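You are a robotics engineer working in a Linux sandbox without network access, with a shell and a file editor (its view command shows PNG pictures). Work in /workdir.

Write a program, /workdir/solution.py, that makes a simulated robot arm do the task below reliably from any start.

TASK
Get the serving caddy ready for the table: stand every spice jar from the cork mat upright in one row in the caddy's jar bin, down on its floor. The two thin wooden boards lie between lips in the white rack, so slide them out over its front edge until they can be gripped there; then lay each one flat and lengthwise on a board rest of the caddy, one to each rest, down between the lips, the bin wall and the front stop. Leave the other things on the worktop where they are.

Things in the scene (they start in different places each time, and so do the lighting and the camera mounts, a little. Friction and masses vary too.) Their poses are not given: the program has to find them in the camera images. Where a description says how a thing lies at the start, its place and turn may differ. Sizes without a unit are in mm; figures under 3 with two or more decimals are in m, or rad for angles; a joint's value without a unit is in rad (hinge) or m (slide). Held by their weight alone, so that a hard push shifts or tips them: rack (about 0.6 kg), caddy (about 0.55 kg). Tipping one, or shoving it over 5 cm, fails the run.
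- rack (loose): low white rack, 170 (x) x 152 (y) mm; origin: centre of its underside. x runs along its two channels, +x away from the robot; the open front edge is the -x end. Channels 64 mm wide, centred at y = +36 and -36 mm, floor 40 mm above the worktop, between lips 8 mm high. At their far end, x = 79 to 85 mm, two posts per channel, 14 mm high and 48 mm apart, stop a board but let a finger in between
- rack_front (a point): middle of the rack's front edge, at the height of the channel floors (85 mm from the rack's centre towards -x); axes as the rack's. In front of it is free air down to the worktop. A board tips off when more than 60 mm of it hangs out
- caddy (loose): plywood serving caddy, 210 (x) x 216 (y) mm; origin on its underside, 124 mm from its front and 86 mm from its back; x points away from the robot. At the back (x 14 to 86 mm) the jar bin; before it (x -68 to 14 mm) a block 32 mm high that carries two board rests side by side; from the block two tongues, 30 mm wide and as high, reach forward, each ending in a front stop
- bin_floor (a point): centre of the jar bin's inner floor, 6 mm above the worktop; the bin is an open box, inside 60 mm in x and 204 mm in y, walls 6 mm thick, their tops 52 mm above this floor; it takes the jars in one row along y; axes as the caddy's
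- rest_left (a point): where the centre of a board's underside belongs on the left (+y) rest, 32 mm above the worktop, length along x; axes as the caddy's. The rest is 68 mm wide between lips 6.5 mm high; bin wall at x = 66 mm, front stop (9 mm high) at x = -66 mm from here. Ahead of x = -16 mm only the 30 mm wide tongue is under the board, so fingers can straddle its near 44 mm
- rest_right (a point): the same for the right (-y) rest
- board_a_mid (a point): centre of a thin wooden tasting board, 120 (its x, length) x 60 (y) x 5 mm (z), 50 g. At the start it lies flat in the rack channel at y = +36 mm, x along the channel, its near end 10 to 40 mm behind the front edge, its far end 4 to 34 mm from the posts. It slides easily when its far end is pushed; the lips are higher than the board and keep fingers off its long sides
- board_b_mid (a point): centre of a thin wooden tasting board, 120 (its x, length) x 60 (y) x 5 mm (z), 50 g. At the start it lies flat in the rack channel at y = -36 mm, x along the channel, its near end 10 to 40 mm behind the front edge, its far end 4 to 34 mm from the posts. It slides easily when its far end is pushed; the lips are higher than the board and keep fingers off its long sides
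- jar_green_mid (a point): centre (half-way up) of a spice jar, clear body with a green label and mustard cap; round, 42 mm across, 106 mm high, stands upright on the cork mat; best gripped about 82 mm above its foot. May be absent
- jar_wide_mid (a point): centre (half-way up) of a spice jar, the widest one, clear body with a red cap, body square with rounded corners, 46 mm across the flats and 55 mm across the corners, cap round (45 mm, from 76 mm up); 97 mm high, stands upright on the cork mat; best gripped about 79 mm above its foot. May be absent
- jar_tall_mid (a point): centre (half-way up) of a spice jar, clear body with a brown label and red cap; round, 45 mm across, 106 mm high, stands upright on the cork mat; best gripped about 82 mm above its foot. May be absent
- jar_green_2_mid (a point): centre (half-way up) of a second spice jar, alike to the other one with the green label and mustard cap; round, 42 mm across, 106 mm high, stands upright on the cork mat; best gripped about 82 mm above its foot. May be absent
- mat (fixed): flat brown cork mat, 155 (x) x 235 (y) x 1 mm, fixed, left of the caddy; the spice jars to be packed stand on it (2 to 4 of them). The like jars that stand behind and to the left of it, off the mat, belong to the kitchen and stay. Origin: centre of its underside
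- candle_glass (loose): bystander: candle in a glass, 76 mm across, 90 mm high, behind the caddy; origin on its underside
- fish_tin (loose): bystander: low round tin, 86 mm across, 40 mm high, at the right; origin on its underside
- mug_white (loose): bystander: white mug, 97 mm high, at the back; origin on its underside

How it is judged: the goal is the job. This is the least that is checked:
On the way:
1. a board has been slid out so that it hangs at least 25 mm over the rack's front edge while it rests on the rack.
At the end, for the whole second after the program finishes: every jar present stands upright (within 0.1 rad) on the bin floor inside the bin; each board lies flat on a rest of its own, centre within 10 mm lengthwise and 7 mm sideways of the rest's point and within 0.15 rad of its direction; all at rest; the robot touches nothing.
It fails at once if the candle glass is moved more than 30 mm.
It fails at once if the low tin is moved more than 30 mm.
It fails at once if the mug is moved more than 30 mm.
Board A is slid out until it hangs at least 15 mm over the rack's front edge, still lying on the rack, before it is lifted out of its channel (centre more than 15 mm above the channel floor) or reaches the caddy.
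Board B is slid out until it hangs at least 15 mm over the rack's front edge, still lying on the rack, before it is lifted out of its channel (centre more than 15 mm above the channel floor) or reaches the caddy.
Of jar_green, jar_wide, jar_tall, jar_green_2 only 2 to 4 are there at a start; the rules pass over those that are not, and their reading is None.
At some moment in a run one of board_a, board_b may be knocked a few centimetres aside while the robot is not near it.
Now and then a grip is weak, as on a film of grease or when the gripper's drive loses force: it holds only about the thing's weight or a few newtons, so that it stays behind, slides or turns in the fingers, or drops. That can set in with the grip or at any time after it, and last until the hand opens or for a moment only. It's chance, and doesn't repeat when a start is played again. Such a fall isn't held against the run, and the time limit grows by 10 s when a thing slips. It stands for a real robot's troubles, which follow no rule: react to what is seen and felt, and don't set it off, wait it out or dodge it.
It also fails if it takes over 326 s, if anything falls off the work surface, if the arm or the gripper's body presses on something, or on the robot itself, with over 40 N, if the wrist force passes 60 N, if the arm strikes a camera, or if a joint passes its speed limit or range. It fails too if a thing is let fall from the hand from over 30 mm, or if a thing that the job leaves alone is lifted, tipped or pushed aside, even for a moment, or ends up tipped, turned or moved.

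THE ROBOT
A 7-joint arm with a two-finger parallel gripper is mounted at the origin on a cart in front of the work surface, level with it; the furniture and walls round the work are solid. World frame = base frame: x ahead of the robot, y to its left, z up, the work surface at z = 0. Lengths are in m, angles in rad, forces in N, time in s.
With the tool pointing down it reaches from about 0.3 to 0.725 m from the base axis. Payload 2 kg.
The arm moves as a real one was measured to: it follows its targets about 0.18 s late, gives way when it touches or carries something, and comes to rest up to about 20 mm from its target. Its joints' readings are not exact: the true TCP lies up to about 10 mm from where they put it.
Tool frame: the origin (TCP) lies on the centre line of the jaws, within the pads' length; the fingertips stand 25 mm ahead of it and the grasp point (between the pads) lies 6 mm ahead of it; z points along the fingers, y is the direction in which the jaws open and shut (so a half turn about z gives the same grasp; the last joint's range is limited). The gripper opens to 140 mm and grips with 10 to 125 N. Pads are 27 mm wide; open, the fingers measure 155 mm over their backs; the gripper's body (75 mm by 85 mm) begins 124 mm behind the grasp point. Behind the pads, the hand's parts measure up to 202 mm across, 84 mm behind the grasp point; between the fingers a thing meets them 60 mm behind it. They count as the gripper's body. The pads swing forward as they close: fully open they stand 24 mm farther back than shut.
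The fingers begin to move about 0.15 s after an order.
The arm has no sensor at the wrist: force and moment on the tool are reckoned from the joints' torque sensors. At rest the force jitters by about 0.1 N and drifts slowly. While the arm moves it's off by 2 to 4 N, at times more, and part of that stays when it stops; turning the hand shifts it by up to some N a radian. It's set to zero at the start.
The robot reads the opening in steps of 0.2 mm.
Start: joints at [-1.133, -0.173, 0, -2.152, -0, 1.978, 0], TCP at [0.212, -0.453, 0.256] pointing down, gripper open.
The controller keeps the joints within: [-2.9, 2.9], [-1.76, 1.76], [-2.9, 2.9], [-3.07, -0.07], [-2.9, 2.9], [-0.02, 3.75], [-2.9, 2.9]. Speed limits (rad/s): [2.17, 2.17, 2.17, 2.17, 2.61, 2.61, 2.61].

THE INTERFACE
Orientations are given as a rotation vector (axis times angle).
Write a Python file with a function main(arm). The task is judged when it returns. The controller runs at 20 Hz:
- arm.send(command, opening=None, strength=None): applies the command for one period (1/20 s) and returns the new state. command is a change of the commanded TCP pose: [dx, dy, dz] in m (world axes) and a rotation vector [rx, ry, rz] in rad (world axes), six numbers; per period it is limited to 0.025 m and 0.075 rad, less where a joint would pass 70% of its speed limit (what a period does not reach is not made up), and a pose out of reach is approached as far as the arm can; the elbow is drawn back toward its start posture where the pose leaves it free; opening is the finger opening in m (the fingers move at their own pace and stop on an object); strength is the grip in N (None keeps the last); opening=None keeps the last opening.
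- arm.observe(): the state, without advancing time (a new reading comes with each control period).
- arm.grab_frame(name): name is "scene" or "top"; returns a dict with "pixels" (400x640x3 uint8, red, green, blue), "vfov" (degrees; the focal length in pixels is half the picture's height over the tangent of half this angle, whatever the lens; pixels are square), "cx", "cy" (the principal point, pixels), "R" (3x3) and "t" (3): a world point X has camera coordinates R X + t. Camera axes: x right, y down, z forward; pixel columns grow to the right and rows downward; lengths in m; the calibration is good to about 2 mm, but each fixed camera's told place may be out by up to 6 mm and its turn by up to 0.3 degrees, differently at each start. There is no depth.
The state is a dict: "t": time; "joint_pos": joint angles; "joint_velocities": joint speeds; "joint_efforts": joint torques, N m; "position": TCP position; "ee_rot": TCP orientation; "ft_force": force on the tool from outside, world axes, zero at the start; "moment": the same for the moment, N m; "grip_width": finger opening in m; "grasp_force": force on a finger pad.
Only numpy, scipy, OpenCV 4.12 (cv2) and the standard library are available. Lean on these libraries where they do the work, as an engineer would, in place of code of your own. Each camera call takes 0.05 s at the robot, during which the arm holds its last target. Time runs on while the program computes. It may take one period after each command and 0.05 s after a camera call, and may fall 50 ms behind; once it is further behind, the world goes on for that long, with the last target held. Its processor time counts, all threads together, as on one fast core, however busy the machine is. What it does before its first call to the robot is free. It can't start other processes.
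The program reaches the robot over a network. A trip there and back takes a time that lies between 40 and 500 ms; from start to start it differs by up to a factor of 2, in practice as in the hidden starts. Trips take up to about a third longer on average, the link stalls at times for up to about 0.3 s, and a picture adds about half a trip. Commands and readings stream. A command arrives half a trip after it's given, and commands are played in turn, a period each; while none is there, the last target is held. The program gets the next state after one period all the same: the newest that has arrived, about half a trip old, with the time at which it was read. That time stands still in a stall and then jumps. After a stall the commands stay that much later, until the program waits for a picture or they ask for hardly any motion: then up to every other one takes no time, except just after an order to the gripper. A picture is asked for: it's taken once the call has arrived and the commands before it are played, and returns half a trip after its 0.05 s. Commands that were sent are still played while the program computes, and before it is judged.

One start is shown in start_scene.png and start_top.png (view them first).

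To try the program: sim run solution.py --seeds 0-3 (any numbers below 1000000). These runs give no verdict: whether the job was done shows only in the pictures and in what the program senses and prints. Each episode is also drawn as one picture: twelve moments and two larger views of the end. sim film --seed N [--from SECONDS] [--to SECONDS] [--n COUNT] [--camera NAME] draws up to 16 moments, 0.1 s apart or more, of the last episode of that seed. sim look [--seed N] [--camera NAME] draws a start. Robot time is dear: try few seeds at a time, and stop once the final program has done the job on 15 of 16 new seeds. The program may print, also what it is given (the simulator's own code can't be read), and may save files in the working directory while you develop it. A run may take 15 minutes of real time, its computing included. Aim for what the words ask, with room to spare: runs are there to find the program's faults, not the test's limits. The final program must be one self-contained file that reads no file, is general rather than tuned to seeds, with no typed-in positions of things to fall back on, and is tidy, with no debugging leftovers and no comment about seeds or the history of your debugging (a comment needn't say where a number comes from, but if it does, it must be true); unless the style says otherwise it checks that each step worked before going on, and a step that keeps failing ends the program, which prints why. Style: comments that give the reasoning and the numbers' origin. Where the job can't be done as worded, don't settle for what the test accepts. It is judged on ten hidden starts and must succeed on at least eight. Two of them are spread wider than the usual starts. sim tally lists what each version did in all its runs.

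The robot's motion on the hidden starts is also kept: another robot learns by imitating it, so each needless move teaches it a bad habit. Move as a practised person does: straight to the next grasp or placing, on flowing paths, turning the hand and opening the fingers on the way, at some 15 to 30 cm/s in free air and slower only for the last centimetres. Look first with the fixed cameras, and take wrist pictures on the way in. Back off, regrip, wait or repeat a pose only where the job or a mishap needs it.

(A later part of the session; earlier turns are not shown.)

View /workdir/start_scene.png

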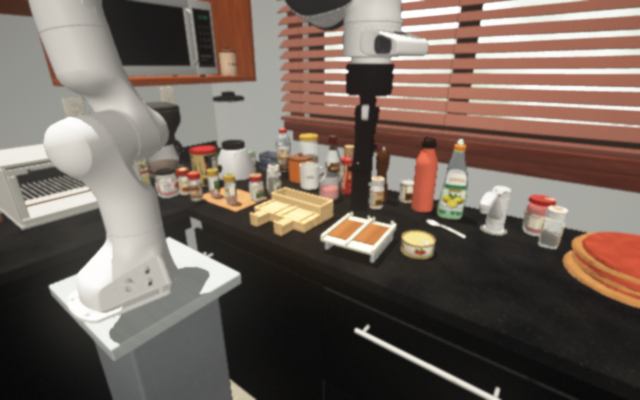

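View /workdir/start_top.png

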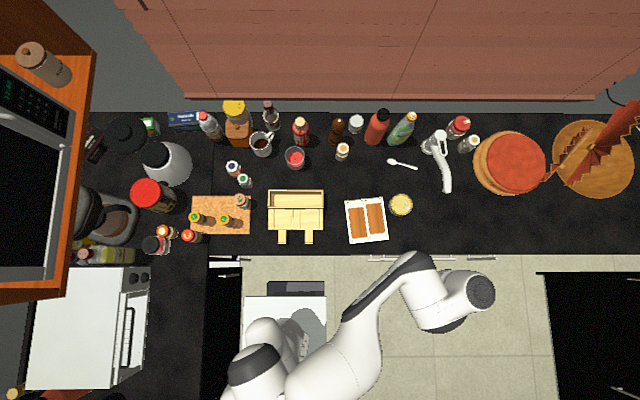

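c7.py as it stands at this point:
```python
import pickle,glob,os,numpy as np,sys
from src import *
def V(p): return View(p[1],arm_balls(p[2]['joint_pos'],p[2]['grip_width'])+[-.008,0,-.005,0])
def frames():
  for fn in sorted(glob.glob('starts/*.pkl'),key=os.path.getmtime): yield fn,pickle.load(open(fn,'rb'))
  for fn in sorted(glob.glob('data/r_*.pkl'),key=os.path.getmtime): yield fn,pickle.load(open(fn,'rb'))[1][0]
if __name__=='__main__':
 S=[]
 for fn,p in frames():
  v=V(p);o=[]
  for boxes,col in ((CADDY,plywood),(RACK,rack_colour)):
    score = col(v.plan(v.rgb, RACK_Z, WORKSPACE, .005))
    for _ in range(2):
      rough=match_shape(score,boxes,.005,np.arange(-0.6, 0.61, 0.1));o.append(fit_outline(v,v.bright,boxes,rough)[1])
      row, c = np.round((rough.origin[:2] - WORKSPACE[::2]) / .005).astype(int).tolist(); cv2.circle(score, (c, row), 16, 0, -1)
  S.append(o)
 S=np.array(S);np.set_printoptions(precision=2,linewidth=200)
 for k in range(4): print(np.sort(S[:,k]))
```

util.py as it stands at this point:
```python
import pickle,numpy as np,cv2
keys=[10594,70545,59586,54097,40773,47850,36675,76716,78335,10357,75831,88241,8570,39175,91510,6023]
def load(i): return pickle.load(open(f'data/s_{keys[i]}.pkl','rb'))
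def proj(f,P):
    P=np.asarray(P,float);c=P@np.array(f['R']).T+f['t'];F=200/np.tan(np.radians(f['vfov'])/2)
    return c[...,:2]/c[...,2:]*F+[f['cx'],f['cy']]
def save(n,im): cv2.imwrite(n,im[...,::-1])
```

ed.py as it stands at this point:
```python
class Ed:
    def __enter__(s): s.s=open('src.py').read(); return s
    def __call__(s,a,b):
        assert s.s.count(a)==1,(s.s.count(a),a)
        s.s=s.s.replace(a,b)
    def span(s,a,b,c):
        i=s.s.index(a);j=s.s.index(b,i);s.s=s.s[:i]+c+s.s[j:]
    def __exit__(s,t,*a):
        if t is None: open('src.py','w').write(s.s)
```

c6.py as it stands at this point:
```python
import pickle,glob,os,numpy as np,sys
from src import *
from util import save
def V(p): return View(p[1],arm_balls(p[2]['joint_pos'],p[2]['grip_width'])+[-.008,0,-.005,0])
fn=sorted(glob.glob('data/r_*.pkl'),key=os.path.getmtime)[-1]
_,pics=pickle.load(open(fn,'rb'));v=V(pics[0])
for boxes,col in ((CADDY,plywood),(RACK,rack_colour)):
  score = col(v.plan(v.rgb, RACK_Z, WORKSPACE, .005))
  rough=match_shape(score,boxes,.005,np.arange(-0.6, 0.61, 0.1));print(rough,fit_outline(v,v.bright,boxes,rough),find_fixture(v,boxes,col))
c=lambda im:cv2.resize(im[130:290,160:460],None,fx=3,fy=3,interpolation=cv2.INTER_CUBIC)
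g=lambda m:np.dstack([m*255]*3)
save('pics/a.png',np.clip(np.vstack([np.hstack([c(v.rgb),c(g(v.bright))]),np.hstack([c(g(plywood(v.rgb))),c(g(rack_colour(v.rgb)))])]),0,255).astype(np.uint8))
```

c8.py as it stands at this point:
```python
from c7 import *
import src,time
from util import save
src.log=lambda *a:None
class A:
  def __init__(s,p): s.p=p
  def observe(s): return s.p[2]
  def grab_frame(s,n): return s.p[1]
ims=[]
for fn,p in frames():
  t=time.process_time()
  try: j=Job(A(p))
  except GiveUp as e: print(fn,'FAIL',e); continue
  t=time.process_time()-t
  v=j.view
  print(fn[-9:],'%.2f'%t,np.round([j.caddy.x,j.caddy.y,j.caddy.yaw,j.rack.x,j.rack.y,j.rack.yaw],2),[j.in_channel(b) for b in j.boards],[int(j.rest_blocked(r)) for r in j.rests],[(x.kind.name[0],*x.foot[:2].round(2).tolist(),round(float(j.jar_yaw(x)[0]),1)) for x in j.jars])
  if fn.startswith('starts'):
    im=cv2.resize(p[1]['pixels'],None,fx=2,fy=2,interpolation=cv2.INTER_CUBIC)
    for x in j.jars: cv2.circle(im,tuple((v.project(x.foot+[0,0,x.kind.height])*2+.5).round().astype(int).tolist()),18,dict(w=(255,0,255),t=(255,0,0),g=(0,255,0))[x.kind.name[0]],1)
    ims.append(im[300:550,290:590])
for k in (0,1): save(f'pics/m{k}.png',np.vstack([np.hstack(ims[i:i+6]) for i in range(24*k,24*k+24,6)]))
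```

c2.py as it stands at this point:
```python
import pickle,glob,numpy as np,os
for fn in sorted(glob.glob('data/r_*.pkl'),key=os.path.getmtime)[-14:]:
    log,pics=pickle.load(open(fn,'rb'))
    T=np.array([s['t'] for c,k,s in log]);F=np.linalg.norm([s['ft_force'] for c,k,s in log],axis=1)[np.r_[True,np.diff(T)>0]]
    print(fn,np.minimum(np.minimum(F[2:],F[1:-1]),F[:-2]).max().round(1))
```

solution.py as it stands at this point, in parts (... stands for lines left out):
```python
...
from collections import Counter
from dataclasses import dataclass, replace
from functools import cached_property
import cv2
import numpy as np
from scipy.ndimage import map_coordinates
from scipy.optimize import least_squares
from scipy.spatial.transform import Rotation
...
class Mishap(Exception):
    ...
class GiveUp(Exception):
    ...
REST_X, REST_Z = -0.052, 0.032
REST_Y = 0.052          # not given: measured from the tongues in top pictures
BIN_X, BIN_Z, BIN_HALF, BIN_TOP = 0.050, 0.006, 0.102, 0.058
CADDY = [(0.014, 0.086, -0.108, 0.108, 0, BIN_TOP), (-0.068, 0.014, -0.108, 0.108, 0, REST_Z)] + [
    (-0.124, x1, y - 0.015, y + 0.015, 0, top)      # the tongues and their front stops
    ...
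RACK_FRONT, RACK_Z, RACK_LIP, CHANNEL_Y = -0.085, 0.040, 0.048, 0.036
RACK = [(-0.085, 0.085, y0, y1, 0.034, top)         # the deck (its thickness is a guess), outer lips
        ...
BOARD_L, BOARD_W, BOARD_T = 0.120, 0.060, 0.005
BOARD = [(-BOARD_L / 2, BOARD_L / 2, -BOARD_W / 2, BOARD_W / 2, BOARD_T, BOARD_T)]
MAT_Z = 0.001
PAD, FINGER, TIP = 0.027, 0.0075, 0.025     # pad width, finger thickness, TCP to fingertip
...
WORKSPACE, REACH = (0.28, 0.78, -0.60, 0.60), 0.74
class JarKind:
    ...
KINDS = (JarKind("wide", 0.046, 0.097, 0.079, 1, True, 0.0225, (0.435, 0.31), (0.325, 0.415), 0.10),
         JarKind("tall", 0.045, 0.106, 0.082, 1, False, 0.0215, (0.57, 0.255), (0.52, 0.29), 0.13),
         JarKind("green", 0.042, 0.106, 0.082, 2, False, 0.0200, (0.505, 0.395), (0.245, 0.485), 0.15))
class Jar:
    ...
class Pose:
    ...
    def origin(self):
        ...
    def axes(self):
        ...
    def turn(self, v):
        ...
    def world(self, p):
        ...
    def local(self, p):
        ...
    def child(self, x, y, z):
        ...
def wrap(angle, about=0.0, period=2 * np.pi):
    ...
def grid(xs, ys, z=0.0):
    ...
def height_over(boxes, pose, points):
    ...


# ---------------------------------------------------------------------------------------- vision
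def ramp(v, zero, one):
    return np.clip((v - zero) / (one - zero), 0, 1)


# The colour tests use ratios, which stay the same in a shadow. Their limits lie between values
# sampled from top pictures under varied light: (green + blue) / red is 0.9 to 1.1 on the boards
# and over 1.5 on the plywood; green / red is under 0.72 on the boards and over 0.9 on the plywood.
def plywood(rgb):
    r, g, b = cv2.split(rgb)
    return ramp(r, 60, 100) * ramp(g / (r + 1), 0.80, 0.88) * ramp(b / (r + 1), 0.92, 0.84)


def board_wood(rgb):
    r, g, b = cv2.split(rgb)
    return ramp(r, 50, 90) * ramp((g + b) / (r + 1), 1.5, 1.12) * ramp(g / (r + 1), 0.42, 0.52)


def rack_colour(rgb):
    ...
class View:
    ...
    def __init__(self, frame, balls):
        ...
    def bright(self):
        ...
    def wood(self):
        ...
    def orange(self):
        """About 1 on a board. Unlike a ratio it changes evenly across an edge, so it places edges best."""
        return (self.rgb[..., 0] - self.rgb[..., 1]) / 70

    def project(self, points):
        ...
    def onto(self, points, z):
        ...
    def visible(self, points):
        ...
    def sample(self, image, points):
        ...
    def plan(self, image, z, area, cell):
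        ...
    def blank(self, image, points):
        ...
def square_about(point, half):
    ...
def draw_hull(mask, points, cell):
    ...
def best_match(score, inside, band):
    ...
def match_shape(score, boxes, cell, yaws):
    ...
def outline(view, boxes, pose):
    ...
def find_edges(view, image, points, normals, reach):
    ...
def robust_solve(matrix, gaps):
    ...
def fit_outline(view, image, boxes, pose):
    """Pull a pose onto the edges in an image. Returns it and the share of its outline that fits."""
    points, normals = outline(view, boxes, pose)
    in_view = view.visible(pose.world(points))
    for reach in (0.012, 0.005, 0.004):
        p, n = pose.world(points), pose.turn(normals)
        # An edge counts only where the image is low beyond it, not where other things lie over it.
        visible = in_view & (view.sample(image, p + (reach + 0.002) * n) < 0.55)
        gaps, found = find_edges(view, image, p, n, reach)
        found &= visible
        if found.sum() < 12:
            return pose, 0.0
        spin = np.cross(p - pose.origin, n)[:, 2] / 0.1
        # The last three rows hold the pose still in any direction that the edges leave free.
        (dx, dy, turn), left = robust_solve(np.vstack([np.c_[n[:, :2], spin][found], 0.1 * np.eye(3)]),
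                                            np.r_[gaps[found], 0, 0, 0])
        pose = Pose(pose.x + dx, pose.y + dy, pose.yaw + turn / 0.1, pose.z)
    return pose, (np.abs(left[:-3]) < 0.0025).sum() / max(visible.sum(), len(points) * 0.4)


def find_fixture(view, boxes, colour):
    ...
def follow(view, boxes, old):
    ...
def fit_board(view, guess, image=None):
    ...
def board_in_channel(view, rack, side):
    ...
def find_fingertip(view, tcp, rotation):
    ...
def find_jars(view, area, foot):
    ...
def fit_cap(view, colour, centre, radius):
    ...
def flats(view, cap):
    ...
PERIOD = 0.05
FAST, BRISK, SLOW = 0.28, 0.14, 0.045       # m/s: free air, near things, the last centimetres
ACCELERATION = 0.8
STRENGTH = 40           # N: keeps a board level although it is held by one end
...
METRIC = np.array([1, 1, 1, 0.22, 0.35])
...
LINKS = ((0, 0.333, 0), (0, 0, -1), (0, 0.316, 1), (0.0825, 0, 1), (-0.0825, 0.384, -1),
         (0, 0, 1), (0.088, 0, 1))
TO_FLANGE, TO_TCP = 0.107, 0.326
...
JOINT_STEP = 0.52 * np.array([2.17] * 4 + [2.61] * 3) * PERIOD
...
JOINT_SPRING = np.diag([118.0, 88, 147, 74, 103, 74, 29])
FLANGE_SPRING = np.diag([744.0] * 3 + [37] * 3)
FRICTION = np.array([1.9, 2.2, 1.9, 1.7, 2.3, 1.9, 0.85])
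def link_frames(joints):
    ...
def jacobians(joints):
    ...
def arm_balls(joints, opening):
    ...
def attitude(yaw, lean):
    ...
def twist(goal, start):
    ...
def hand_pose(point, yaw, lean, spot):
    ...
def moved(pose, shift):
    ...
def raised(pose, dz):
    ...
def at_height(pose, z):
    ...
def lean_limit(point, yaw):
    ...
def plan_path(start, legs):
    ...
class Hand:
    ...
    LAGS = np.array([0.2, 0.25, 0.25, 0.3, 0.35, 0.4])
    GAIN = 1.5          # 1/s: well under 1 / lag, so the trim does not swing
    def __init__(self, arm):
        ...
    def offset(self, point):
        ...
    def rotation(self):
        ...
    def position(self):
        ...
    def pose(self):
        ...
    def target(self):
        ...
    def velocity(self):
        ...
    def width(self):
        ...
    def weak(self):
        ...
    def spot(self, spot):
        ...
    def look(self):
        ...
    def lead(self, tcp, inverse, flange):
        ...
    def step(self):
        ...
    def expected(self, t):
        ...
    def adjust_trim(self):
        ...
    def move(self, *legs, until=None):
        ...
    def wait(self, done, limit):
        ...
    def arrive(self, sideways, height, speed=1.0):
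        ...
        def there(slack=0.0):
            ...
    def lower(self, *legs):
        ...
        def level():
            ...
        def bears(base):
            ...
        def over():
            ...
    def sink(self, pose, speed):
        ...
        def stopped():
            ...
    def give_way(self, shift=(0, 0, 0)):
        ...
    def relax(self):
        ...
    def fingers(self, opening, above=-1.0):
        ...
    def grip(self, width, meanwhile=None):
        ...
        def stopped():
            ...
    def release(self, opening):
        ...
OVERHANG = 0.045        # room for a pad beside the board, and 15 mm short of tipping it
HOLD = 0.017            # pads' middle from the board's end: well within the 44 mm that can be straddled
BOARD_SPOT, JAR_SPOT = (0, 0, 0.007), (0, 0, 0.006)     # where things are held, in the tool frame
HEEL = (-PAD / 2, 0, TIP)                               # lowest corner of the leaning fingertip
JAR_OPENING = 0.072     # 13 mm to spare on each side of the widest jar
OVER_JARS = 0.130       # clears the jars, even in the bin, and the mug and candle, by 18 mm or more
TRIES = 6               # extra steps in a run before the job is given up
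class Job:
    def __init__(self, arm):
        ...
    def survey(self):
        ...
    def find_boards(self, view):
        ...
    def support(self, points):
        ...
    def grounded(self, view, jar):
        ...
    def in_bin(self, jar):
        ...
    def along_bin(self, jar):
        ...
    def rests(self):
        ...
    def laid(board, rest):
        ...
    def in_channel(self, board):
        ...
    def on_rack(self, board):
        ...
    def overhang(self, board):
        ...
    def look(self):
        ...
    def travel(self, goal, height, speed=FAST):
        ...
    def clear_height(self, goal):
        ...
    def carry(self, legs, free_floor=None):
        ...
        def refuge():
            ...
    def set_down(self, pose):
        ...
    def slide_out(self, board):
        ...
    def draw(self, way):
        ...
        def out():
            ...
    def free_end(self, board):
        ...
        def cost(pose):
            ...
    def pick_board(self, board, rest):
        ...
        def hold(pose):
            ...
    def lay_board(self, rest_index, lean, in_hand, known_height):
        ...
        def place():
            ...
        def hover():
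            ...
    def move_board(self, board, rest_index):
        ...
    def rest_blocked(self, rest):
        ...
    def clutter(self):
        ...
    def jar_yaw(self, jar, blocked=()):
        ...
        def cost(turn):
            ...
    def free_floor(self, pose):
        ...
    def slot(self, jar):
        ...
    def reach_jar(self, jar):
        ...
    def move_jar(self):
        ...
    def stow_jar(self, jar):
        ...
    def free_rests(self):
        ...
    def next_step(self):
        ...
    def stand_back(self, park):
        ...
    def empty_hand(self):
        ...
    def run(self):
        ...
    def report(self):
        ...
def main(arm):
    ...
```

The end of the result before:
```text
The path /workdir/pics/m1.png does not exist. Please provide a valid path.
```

```bash
cd /workdir; sed -i 's/^for k in (0,1): save/ims+=[0*ims[0]]*(48-len(ims))\nfor k in (0,1): save/' c8.py; python c8.py >/dev/null; cat > c6.py <<'EOF'
from c7 import *
from util import save
v=V(pickle.load(open(sys.argv[1],'rb')))
for boxes,col in ((CADDY,plywood),(RACK,rack_colour)):
  score = col(v.plan(v.rgb, RACK_Z, WORKSPACE, .005))
  for _ in range(3):
    rough=match_shape(score,boxes,.005,np.arange(-0.6, 0.61, 0.1));p,s=fit_outline(v,v.bright,boxes,rough);print(np.round([rough.x,rough.y,rough.yaw,p.x,p.y,p.yaw,s],3))
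    row, c = np.round((rough.origin[:2] - WORKSPACE[::2]) / .005).astype(int).tolist(); cv2.circle(score, (c, row), 16, 0, -1)
c=lambda im:cv2.resize(im[130:290,160:460],None,fx=3,fy=3,interpolation=cv2.INTER_CUBIC)
g=lambda m:np.dstack([m*255]*3)
save('pics/a.png',np.clip(np.vstack([np.hstack([c(v.rgb),c(g(v.bright))]),np.hstack([c(g(plywood(v.rgb))),c(g(rack_colour(v.rgb)))])]),0,255).astype(np.uint8))
EOF
python c6.py starts/20835.pkl
```

View /workdir/pics/a.png

View /workdir/pics/m1.png

```text
[ 0.51  -0.125 -0.1    0.509 -0.125 -0.148  0.278]
[ 0.475 -0.48  -0.5    0.468 -0.474 -0.457  0.151]
[0.285 0.04  0.5   0.285 0.036 0.522 0.079]
[ 0.43  -0.38  -0.     0.43  -0.379 -0.045  0.97 ]
[ 0.675  0.45  -0.3    0.671  0.452 -0.312  0.315]
[ 0.65   0.02  -0.     0.648  0.016  0.008  0.155]
```

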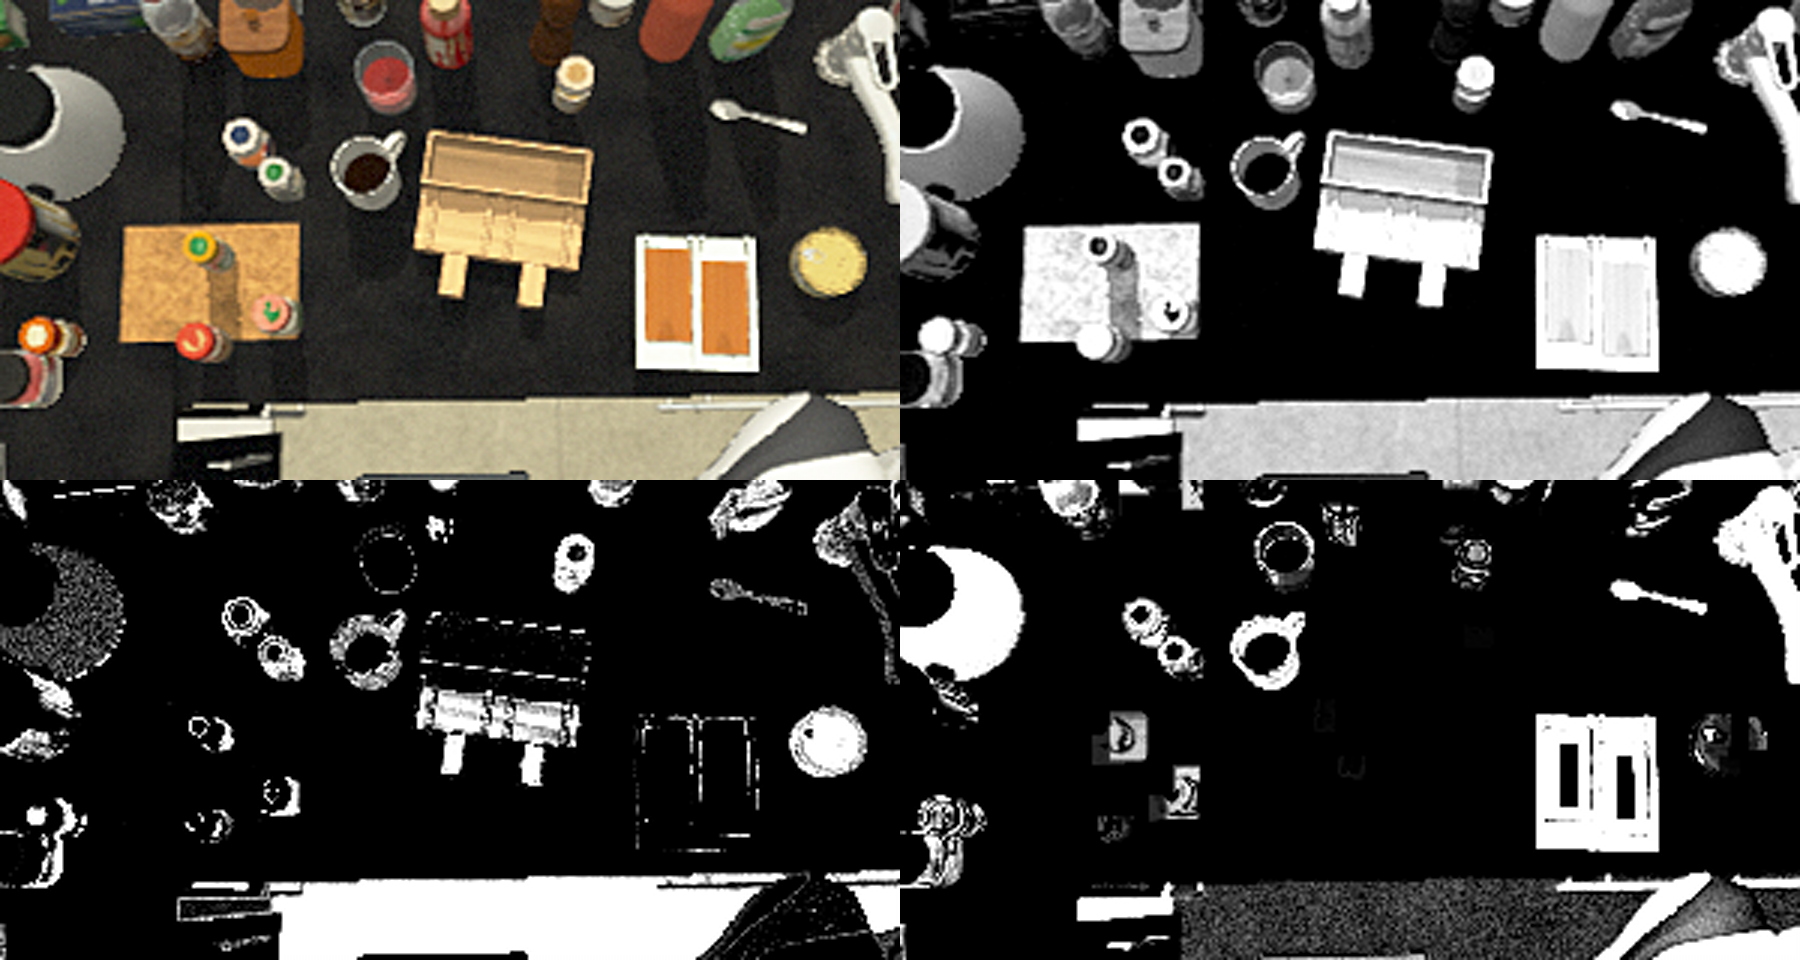

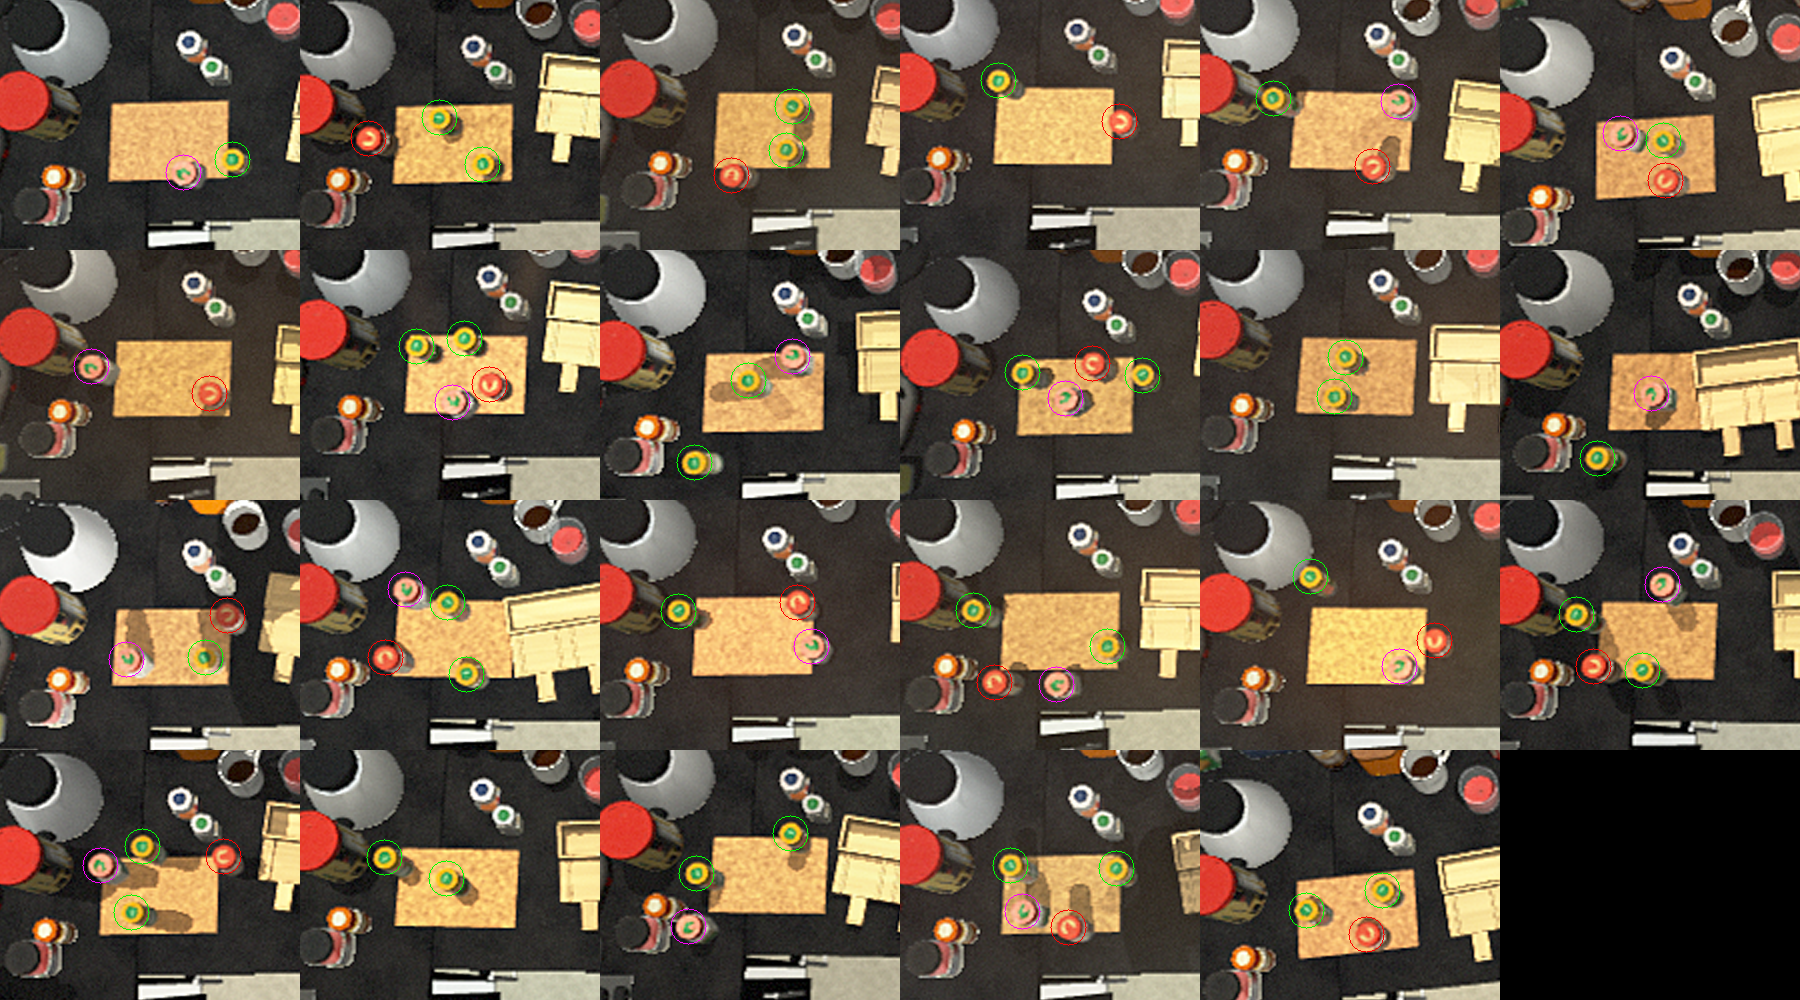

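```bash
cd /workdir; cat > c9.py <<'EOF'
from c7 import *
R=[]
for fn,p in frames():
  v=V(p);c=find_fixture(v,CADDY,plywood) or fit_outline(v,v.bright,CADDY,Pose(.55,-.128,-.15))[0]
  r=find_fixture(v,RACK,rack_colour);g=board_in_channel(v,r,1)
  col=lambda P:np.array([np.median(v.sample(v.rgb[...,k],P)) for k in range(3)])
  R.append((col(c.world(grid(np.linspace(-.06,-.03,5),np.linspace(-.07,.07,15),REST_Z))),col(c.world(grid(np.linspace(-.005,.008,4),np.linspace(-.07,.07,15),REST_Z))),col(c.world(grid(np.linspace(.035,.07,4),np.linspace(-.07,.07,15),BIN_Z))),
    col(g.world(grid(np.linspace(-.04,.04,5),(-.015,0,.015),BOARD_T))),col(grid(np.linspace(.41,.52,12),np.linspace(.16,.33,12),0)),fn))
R.sort(key=lambda x:x[0][1]/x[0][0])
for x in R[:14]+R[-5:]: print(x[5][-9:],*['%s %.2f %.2f |'%(a.astype(int),a[1]/a[0],a[2]/a[0]) for a in x[:5]])
A=np.array([x[:5] for x in R]);
for n,f in (('g/r',A[...,1]/A[...,0]),('b/r',A[...,2]/A[...,0]),('g+b',(A[...,1]+A[...,2])/A[...,0]),('r-g',A[...,0]-A[...,1])): print(n,f.min(0).round(2),f.max(0).round(2))
EOF
python c9.py
```

```text
33042.pkl [185 158 103] 0.86 0.56 | [184 157 102] 0.85 0.56 | [184 157 102] 0.86 0.56 | [197 129  71] 0.66 0.36 | [225 166  97] 0.73 0.43 |
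10611.pkl [237 207 141] 0.87 0.60 | [227 192 132] 0.85 0.58 | [241 213 145] 0.88 0.60 | [230 152  75] 0.66 0.33 | [228 176  99] 0.77 0.44 |
20835.pkl [247 216 144] 0.87 0.58 | [184 145  96] 0.79 0.52 | [199 157 105] 0.79 0.53 | [221 136  61] 0.62 0.28 | [220 159  89] 0.72 0.41 |
27981.pkl [244 219 153] 0.90 0.63 | [161 136  96] 0.84 0.60 | [166 139  97] 0.84 0.59 | [158 107  58] 0.68 0.37 | [221 174 106] 0.79 0.48 |
85148.pkl [246 221 147] 0.90 0.60 | [215 177 115] 0.82 0.54 | [214 180 119] 0.84 0.56 | [228 148  67] 0.65 0.29 | [230 173 101] 0.75 0.44 |
83607.pkl [247 223 137] 0.90 0.56 | [250 231 145] 0.92 0.58 | [249 227 142] 0.91 0.57 | [228 149  65] 0.65 0.28 | [219 163  94] 0.74 0.43 |
43914.pkl [250 226 151] 0.90 0.60 | [248 220 145] 0.89 0.58 | [254 239 167] 0.94 0.66 | [233 150  77] 0.64 0.33 | [238 183 107] 0.77 0.45 |
91510.pkl [242 219 149] 0.91 0.62 | [248 229 160] 0.92 0.64 | [249 231 161] 0.93 0.65 | [214 136  60] 0.64 0.28 | [241 188 107] 0.78 0.45 |
36675.pkl [244 221 155] 0.91 0.63 | [246 227 161] 0.92 0.66 | [245 226 160] 0.92 0.65 | [236 168  88] 0.71 0.38 | [223 172  99] 0.77 0.45 |
74751.pkl [244 221 146] 0.91 0.60 | [242 213 141] 0.88 0.58 | [251 234 159] 0.93 0.64 | [209 138  69] 0.66 0.33 | [232 179 111] 0.77 0.48 |
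17759.pkl [248 225 152] 0.91 0.61 | [252 235 162] 0.93 0.64 | [251 233 160] 0.93 0.64 | [241 164  85] 0.68 0.35 | [244 196 114] 0.80 0.47 |
52312.pkl [246 223 138] 0.91 0.56 | [234 210 130] 0.90 0.56 | [233 206 125] 0.88 0.54 | [200 138  81] 0.69 0.41 | [232 178  99] 0.77 0.43 |
63012.pkl [250 227 163] 0.91 0.65 | [248 224 160] 0.91 0.65 | [251 231 167] 0.92 0.67 | [223 152  78] 0.68 0.35 | [226 173 112] 0.77 0.50 |
93105.pkl [247 226 154] 0.91 0.62 | [251 236 165] 0.94 0.66 | [251 234 161] 0.93 0.64 | [202 126  64] 0.63 0.32 | [243 191 113] 0.79 0.47 |
10357.pkl [246 244 171] 0.99 0.69 | [246 245 171] 1.00 0.69 | [247 239 163] 0.97 0.66 | [204 132  59] 0.65 0.29 | [240 189 109] 0.79 0.46 |
21169.pkl [251 249 184] 0.99 0.74 | [251 248 182] 0.99 0.73 | [251 249 184] 0.99 0.73 | [242 170  87] 0.70 0.36 | [248 210 115] 0.85 0.46 |
56998.pkl [247 245 171] 0.99 0.69 | [248 239 160] 0.96 0.65 | [248 236 156] 0.95 0.63 | [239 158  78] 0.66 0.33 | [238 192 106] 0.80 0.45 |
66714.pkl [246 246 186] 1.00 0.76 | [246 246 194] 1.00 0.79 | [246 246 215] 1.00 0.87 | [224 146  79] 0.65 0.35 | [232 179 108] 0.77 0.47 |
40773.pkl [250 251 197] 1.00 0.79 | [250 251 207] 1.00 0.83 | [250 251 193] 1.01 0.77 | [242 169  83] 0.70 0.34 | [239 188 110] 0.79 0.46 |
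g/r [0.86 0.79 0.79 0.62 0.71] [1.   1.   1.01 0.72 0.87]
b/r [0.56 0.52 0.53 0.28 0.41] [0.79 0.83 0.87 0.41 0.52]
g+b [1.41 1.31 1.32 0.9  1.12] [1.79 1.83 1.87 1.1  1.37]
r-g [-0.96 -1.1  -1.31 50.5  32.59] [30.96 39.27 41.55 84.72 67.55]
```

```bash
cd /workdir; cp src.py src_old.py; python - <<'EOF'
from ed import Ed
with Ed() as r:
    r.span('# The colour tests use ratios','def board_wood','''# The colour tests use ratios, which change little in a shadow. In some 70 top pictures under varied
# light, (green + blue) / red is 0.9 to 1.1 on the boards, 1.1 to 1.4 on the mat and 1.3 to 1.9 on
# the plywood.
def plywood(rgb):
    r, g, b = cv2.split(rgb)
    return ramp(r, 60, 100) * ramp((g + b) / (r + 1), 1.2, 1.34) * ramp(b / (r + 1), 0.94, 0.86)


''')
    r('''(reach + 0.002) * n) < 0.55)''','''(reach + 0.002) * n) < 0.65)''')
    r('''"""About 1 on a board. Unlike a ratio it changes evenly across an edge, so it places edges best."""''',
      '''"""About 1 on a board, 0.6 at most on plywood. Unlike a ratio it changes evenly across an edge."""''')
EOF
cat > c10.py <<'EOF'
from c7 import *
import src_old as O
T=[]
for fn,p in frames():
  v=V(p);o=[]
  score = plywood(v.plan(v.rgb, RACK_Z, WORKSPACE, .005))
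  for _ in range(3):
      rough=match_shape(score,CADDY,.005,np.arange(-0.6, 0.61, 0.1));o.append(round(fit_outline(v,v.bright,CADDY,rough)[1],2))
      if o[-1]>.85: break
      row, c = np.round((rough.origin[:2] - WORKSPACE[::2]) / .005).astype(int).tolist(); cv2.circle(score, (c, row), 16, 0, -1)
  a,b=O.find_fixture(v,CADDY,O.plywood),find_fixture(v,CADDY,plywood)
  d=a and b and np.abs([a.x-b.x,a.y-b.y,(a.yaw-b.yaw)*.1]).max()*1e3
  a,b=O.find_fixture(v,RACK,O.rack_colour),find_fixture(v,RACK,rack_colour)
  e=np.abs([a.x-b.x,a.y-b.y,(a.yaw-b.yaw)*.1]).max()*1e3
  if len(o)>1 or d is None or d>.5 or e>.5: print(fn,o,d,e)
n=0
for fn in sorted(glob.glob('data/r_*.pkl'),key=os.path.getmtime)[-19:]:
  _,pics=pickle.load(open(fn,'rb'));v=V(pics[0]);c=find_fixture(v,CADDY,plywood);r=find_fixture(v,RACK,rack_colour)
  for i,p in enumerate(pics):
    v=V(p)
    a,b=O.follow(v,CADDY,c),follow(v,CADDY,c)
    if (a is None)!=(b is None) or (a and abs(a.x-b.x)+abs(a.y-b.y)+.1*abs(a.yaw-b.yaw)>.001): print('follow',fn,i,a,b)
    for k,g in enumerate([c.child(REST_X,s*REST_Y,REST_Z) for s in (1,-1)]+[board_in_channel(v,r,s) for s in (1,-1)]):
      if g is None: continue
      a,b=O.fit_board(v,g),fit_board(v,g);n+=1
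      if (a is None)!=(b is None) or (a and np.abs(a.origin-b.origin).max()>.0005): print(fn,i,round(p[2]['t'],1),k,a and (g.local(a.origin)*1e3).round(1),b and (g.local(b.origin)*1e3).round(1),v.visible(g.world(grid((-0.04, 0.04), (-0.02, 0.02)))).all())
print(n)
EOF
python c10.py
```

```text
starts/20835.pkl [np.float64(0.99)] None 0.0
follow data/r_91510.pkl 11 Pose(x=np.float64(0.53640498423363), y=np.float64(-0.006411559568049767), yaw=np.float64(0.08908401344887314), z=0.0) Pose(x=np.float64(0.5373376947802074), y=np.float64(-0.006127097233157142), yaw=np.float64(0.0823449265022543), z=0.0)
605
```

```bash
cd /workdir; cat src.py rec.py > dev.py; sim run dev.py --seeds 1003,1013,1018,1036 2>&1 | grep -v -e 'tip contrast' -e drawn -e gate -e overhang -e printed -e gripped
```

```text
seed 1003: ran (45.66 s, 0.2 s of it while the program computed)
  peaks (forces smoothed over 0.04 s; joint_speed as a share of its limit): {'wrist_N': 9.21, 'joint_speed': 0.57}
    [0.2] survey [0.481, 0.005, 0.03, 0.0] [0.507, -0.212, 0.065, 0.0] [0.518, -0.176, 0.066, 0.04] [0.498, -0.249, 0.068, 0.04] [('wide', [0.484, 0.211, 0.001]), ('green', [0.377, 0.326, 0.001])] 0
    [3.7] touch [4.0, 5.0, 0.2] [4.8, -0.8, 7.3, 5.2, 15.3] [-4.7, 2.0, 5.0]
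    [10.3] hover [-2.7, 1.3, -2.1, -2.9, -10.5] miss [0.1, -0.0, 0.0] 0.0059
    [11.4] down None [0.5, -1.3, 2.2, -0.0, -1.5]
    [15.0] touch [4.0, 5.0, 0.1] [5.4, 0.3, 10.6, 1.3, 14.7] [-2.2, 2.2, 4.3]
    [21.2] hover [-2.7, -1.1, 0.7, -1.9, -6.0] miss [-1.8, -2.5, 0.0] 0.0053
    [22.5] down None [3.8, -0.9, 5.9, -0.1, 10.4]
    [23.4] hover [-1.9, 1.0, -0.2, 1.1, -4.3] miss [1.4, 2.7, 0.0] 0.0085
    [24.8] down None [4.4, -1.5, 6.1, -0.6, 12.5]
    [28.4] wide at grasp [0.9, 0.6, 7.0, 2.0, -2.2] yaw -0.6993 0.0701
    [32.9] down True [0.7, 0.5, 1.0, 5.5, 0.4] y -0.0403 0
    [37.7] green at grasp [1.9, 3.4, -4.0, -0.8, -0.7] yaw -0.0008 0.0
    [38.2] jar error [1.1, 1.0, 0.0]
    [42.0] down False [-1.4, -0.1, 1.4, 0.8, 0.6] y 0.0428 0
    [44.2] survey [0.481, 0.005, 0.033, 0.0] [0.509, -0.212, 0.062, 0.0] [0.419, 0.058, 0.047, 0.032] [0.435, -0.051, 0.024, 0.032] [] 2
    Done. Boards from their rests' points (mm): [[-8.0, 3.4], [3.7, -1.8]] Jars from the bin's middle (mm): [[1.0, -39.0], [-3.0, 42.0]]
    KEY 36161
seed 1013: ran (78.24 s, 0.37 s of it while the program computed)
  peaks (forces smoothed over 0.04 s; joint_speed as a share of its limit): {'wrist_N': 8.38, 'joint_speed': 0.58}
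    [0.2] survey [0.556, -0.069, 0.021, 0.0] [0.493, -0.412, -0.029, 0.0] [0.501, -0.376, -0.032, 0.04] [0.479, -0.447, -0.014, 0.04] [('wide', [0.408, 0.37, 0.001]), ('tall', [0.359, 0.219, 0.001]), ('green', [0.499, 0.151, 0.001]), ('green', [0.437, 0.281, 0.001])] 0
    [3.4] touch [2.0, 1.0, -0.1] [4.4, -0.8, 9.0, -4.5, 11.6] [-2.1, -0.5, 4.4]
    9.3 s: the grip went weak
    [11.8] survey [0.556, -0.069, 0.021, 0.0] [0.493, -0.413, -0.012, 0.0] [0.424, -0.376, -0.003, 0.04] [0.479, -0.448, -0.007, 0.04] [('wide', [0.408, 0.371, 0.001]), ('tall', [0.359, 0.219, 0.001]), ('green', [0.499, 0.151, 0.001]), ('green', [0.437, 0.281, 0.001])] 0
    [18.0] hover [1.9, 1.1, -1.0, -5.7, -0.7] miss [1.1, 3.7, 0.0] 0.0238
    [19.3] down None [-0.9, -0.6, 1.5, -2.9, -0.6]
    [23.3] touch [2.5, 1.0, -0.7] [4.3, -2.4, 11.2, -2.3, 15.2] [-1.7, -1.4, 2.4]
    [30.4] hover [-0.9, -0.2, -0.8, -1.0, -3.9] miss [-1.6, 1.9, 0.0] 0.0214
    [31.5] down None [0.4, 0.4, 2.6, -2.7, 1.3]
    [35.8] green at grasp [-0.5, -0.7, 8.9, 3.6, 2.9] yaw 0.789 0.0785
    [40.5] down True [0.2, -0.5, 1.9, -0.6, 0.6] y -0.0762 0.0052
    [44.2] green at grasp [-0.3, -0.2, 5.8, -1.8, -2.9] yaw -0.0018 0.0
    [44.5] jar error [-3.5, -1.4, 0.0]
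    46.1 s: the grip went weak
    [48.5] survey [0.556, -0.069, 0.021, 0.0] [0.493, -0.414, 0.005, 0.0] [0.506, -0.023, 0.021, 0.032] [0.507, -0.123, 0.021, 0.032] [('wide', [0.408, 0.371, 0.001]), ('tall', [0.359, 0.219, 0.001]), ('green', [0.435, 0.282, 0.001])] 1
    [50.9] green at grasp [2.2, 0.4, 8.6, 0.1, -1.7] yaw 0.0001 0.0
    [56.3] down True [1.4, 0.5, 2.0, 1.7, 1.7] y -0.0304 0.0049
    [60.1] tall at grasp [-3.6, -0.0, 5.2, -7.4, -4.1] yaw -1.0546 0.1047
    [60.5] jar error [1.4, -0.2, 0.0]
    [65.5] down True [1.1, -0.1, 2.5, 3.0, 0.6] y 0.018 0.0048
    [69.3] wide at grasp [-0.3, 0.3, 5.7, 1.4, 1.5] yaw 0.9025 0.1457
    [69.7] jar error [3.2, 5.3, 0.0]
    [74.6] down False [0.5, 0.1, 1.0, -1.3, -0.1] y 0.0739 0
    [76.8] survey [0.556, -0.069, 0.021, 0.0] [0.493, -0.414, 0.005, 0.0] [0.506, -0.023, 0.024, 0.032] [0.506, -0.123, 0.021, 0.032] [] 4
    Done. Boards from their rests' points (mm): [[2.6, -4.7], [1.2, -0.2]] Jars from the bin's middle (mm): [[-4.0, -78.0], [1.0, -31.0], [3.0, 22.0], [-1.0, 68.0]]
    KEY 54712
seed 1018: ran (56.02 s, 0.28 s of it while the program computed)
  peaks (forces smoothed over 0.04 s; joint_speed as a share of its limit): {'wrist_N': 9.19, 'joint_speed': 0.59}
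    [0.2] survey [0.512, -0.106, 0.035, 0.0] [0.448, -0.358, 0.122, 0.0] [0.443, -0.322, 0.12, 0.04] [0.458, -0.393, 0.121, 0.04] [('green', [0.432, 0.1, 0.001]), ('green', [0.574, 0.384, 0.001])] 0
    [3.2] touch [8.0, -3.0, 0.1] [6.4, -1.5, 7.4, 4.6, 16.6] [1.2, -0.6, 2.9]
    9.0 s: the grip went weak
    [11.2] survey [0.512, -0.106, 0.035, 0.0] [0.449, -0.359, 0.131, 0.0] [0.377, -0.333, 0.121, 0.04] [0.458, -0.394, 0.129, 0.04] [('green', [0.432, 0.1, 0.001]), ('green', [0.574, 0.384, 0.001])] 0
    [16.7] hover [1.8, -0.4, -0.8, -8.9, 0.6] miss [-1.4, 0.5, 0.0] 0.0145
    [17.8] down None [3.2, -0.9, 5.0, -2.5, 9.7]
    [18.7] hover [-0.6, 1.3, -0.9, 0.7, -1.3] miss [2.3, 0.6, 0.0] 0.0093
    [20.2] down None [4.3, -2.9, 5.7, 3.1, 11.2]
    [24.1] touch [7.5, -2.5, -0.1] [3.5, -4.2, 12.2, -1.7, 15.3] [0.0, -0.1, 4.1]
    [30.7] hover [-1.9, -0.7, -0.5, -1.4, -5.5] miss [-1.8, 1.2, 0.0] 0.0242
    [31.8] down None [0.2, 0.3, 2.3, -1.1, 1.3]
    [35.5] green at grasp [-0.7, -0.7, 7.2, 3.7, -1.4] yaw 0.0037 0.0
    [40.0] down True [0.6, -0.3, 2.0, 0.4, 0.7] y -0.041 0
    [44.2] blocked 0.8206 0.492 [5.2, -0.2, 30.6, -8.8, 6.6]
    [47.6] green at grasp [-0.2, 0.5, 7.3, 3.3, 3.7] yaw 1.0505 0.492
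    [47.9] jar error [-1.1, 0.2, 0.0]
    [52.4] down False [-1.3, 0.3, 0.8, 0.4, 1.1] y 0.0411 0
    [54.6] survey [0.512, -0.106, 0.035, 0.0] [0.449, -0.36, 0.143, 0.0] [0.461, -0.058, 0.019, 0.032] [0.463, -0.16, 0.03, 0.032] [] 2
    Done. Boards from their rests' points (mm): [[2.4, -2.8], [0.9, -0.9]] Jars from the bin's middle (mm): [[-1.0, -41.0], [-2.0, 40.0]]
    KEY 27675
seed 1036: ran (43.59 s, 0.23 s of it while the program computed)
  peaks (forces smoothed over 0.04 s; joint_speed as a share of its limit): {'wrist_N': 8.93, 'joint_speed': 0.56}
    [0.2] survey [0.47, 0.088, 0.12, 0.0] [0.514, -0.183, -0.184, 0.0] [0.524, -0.148, -0.188, 0.04] [0.507, -0.218, -0.183, 0.04] [('wide', [0.453, 0.267, 0.001]), ('green', [0.333, 0.359, 0.001])] 0
    [3.9] touch [3.0, 1.0, 0.2] [7.1, -0.9, 7.3, 6.0, 16.7] [-1.2, 1.3, 3.0]
    [11.3] hover [-1.8, 3.1, -1.3, 2.0, -6.8] miss [-0.2, 0.1, 0.0] 0.0408
    [12.4] down None [0.7, -1.7, 2.8, -4.7, -0.2]
    [16.3] touch [3.0, 0.5, 0.3] [7.2, 0.2, 13.4, 0.9, 18.4] [-2.7, 2.1, 5.7]
    [23.1] hover [-2.7, -0.1, -0.8, -0.6, -9.9] miss [3.1, 2.5, 0.0] 0.0644
    [24.3] down None [-0.7, -0.8, 1.9, -4.3, 0.1]
    [28.0] wide at grasp [2.3, 1.0, 6.5, 8.4, -0.4] yaw -0.1791 0.0187
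    [32.0] down False [-0.6, 0.0, 1.3, 3.0, 0.1] y -0.0403 0
    [35.6] green at grasp [1.1, 1.5, 6.1, -3.2, -2.9] yaw -0.265 0.0276
    [36.0] jar error [0.5, -0.7, 0.0]
    [39.8] down False [-0.7, -0.1, 1.7, 0.7, -0.1] y 0.0419 0
    [42.1] survey [0.47, 0.087, 0.12, 0.0] [0.514, -0.183, -0.167, 0.0] [0.411, 0.133, 0.117, 0.032] [0.422, 0.029, 0.129, 0.032] [] 2
    Done. Boards from their rests' points (mm): [[-1.4, 0.0], [-2.4, -0.5]] Jars from the bin's middle (mm): [[0.0, -41.0], [-2.0, 44.0]]
    KEY 7458
4 run
```

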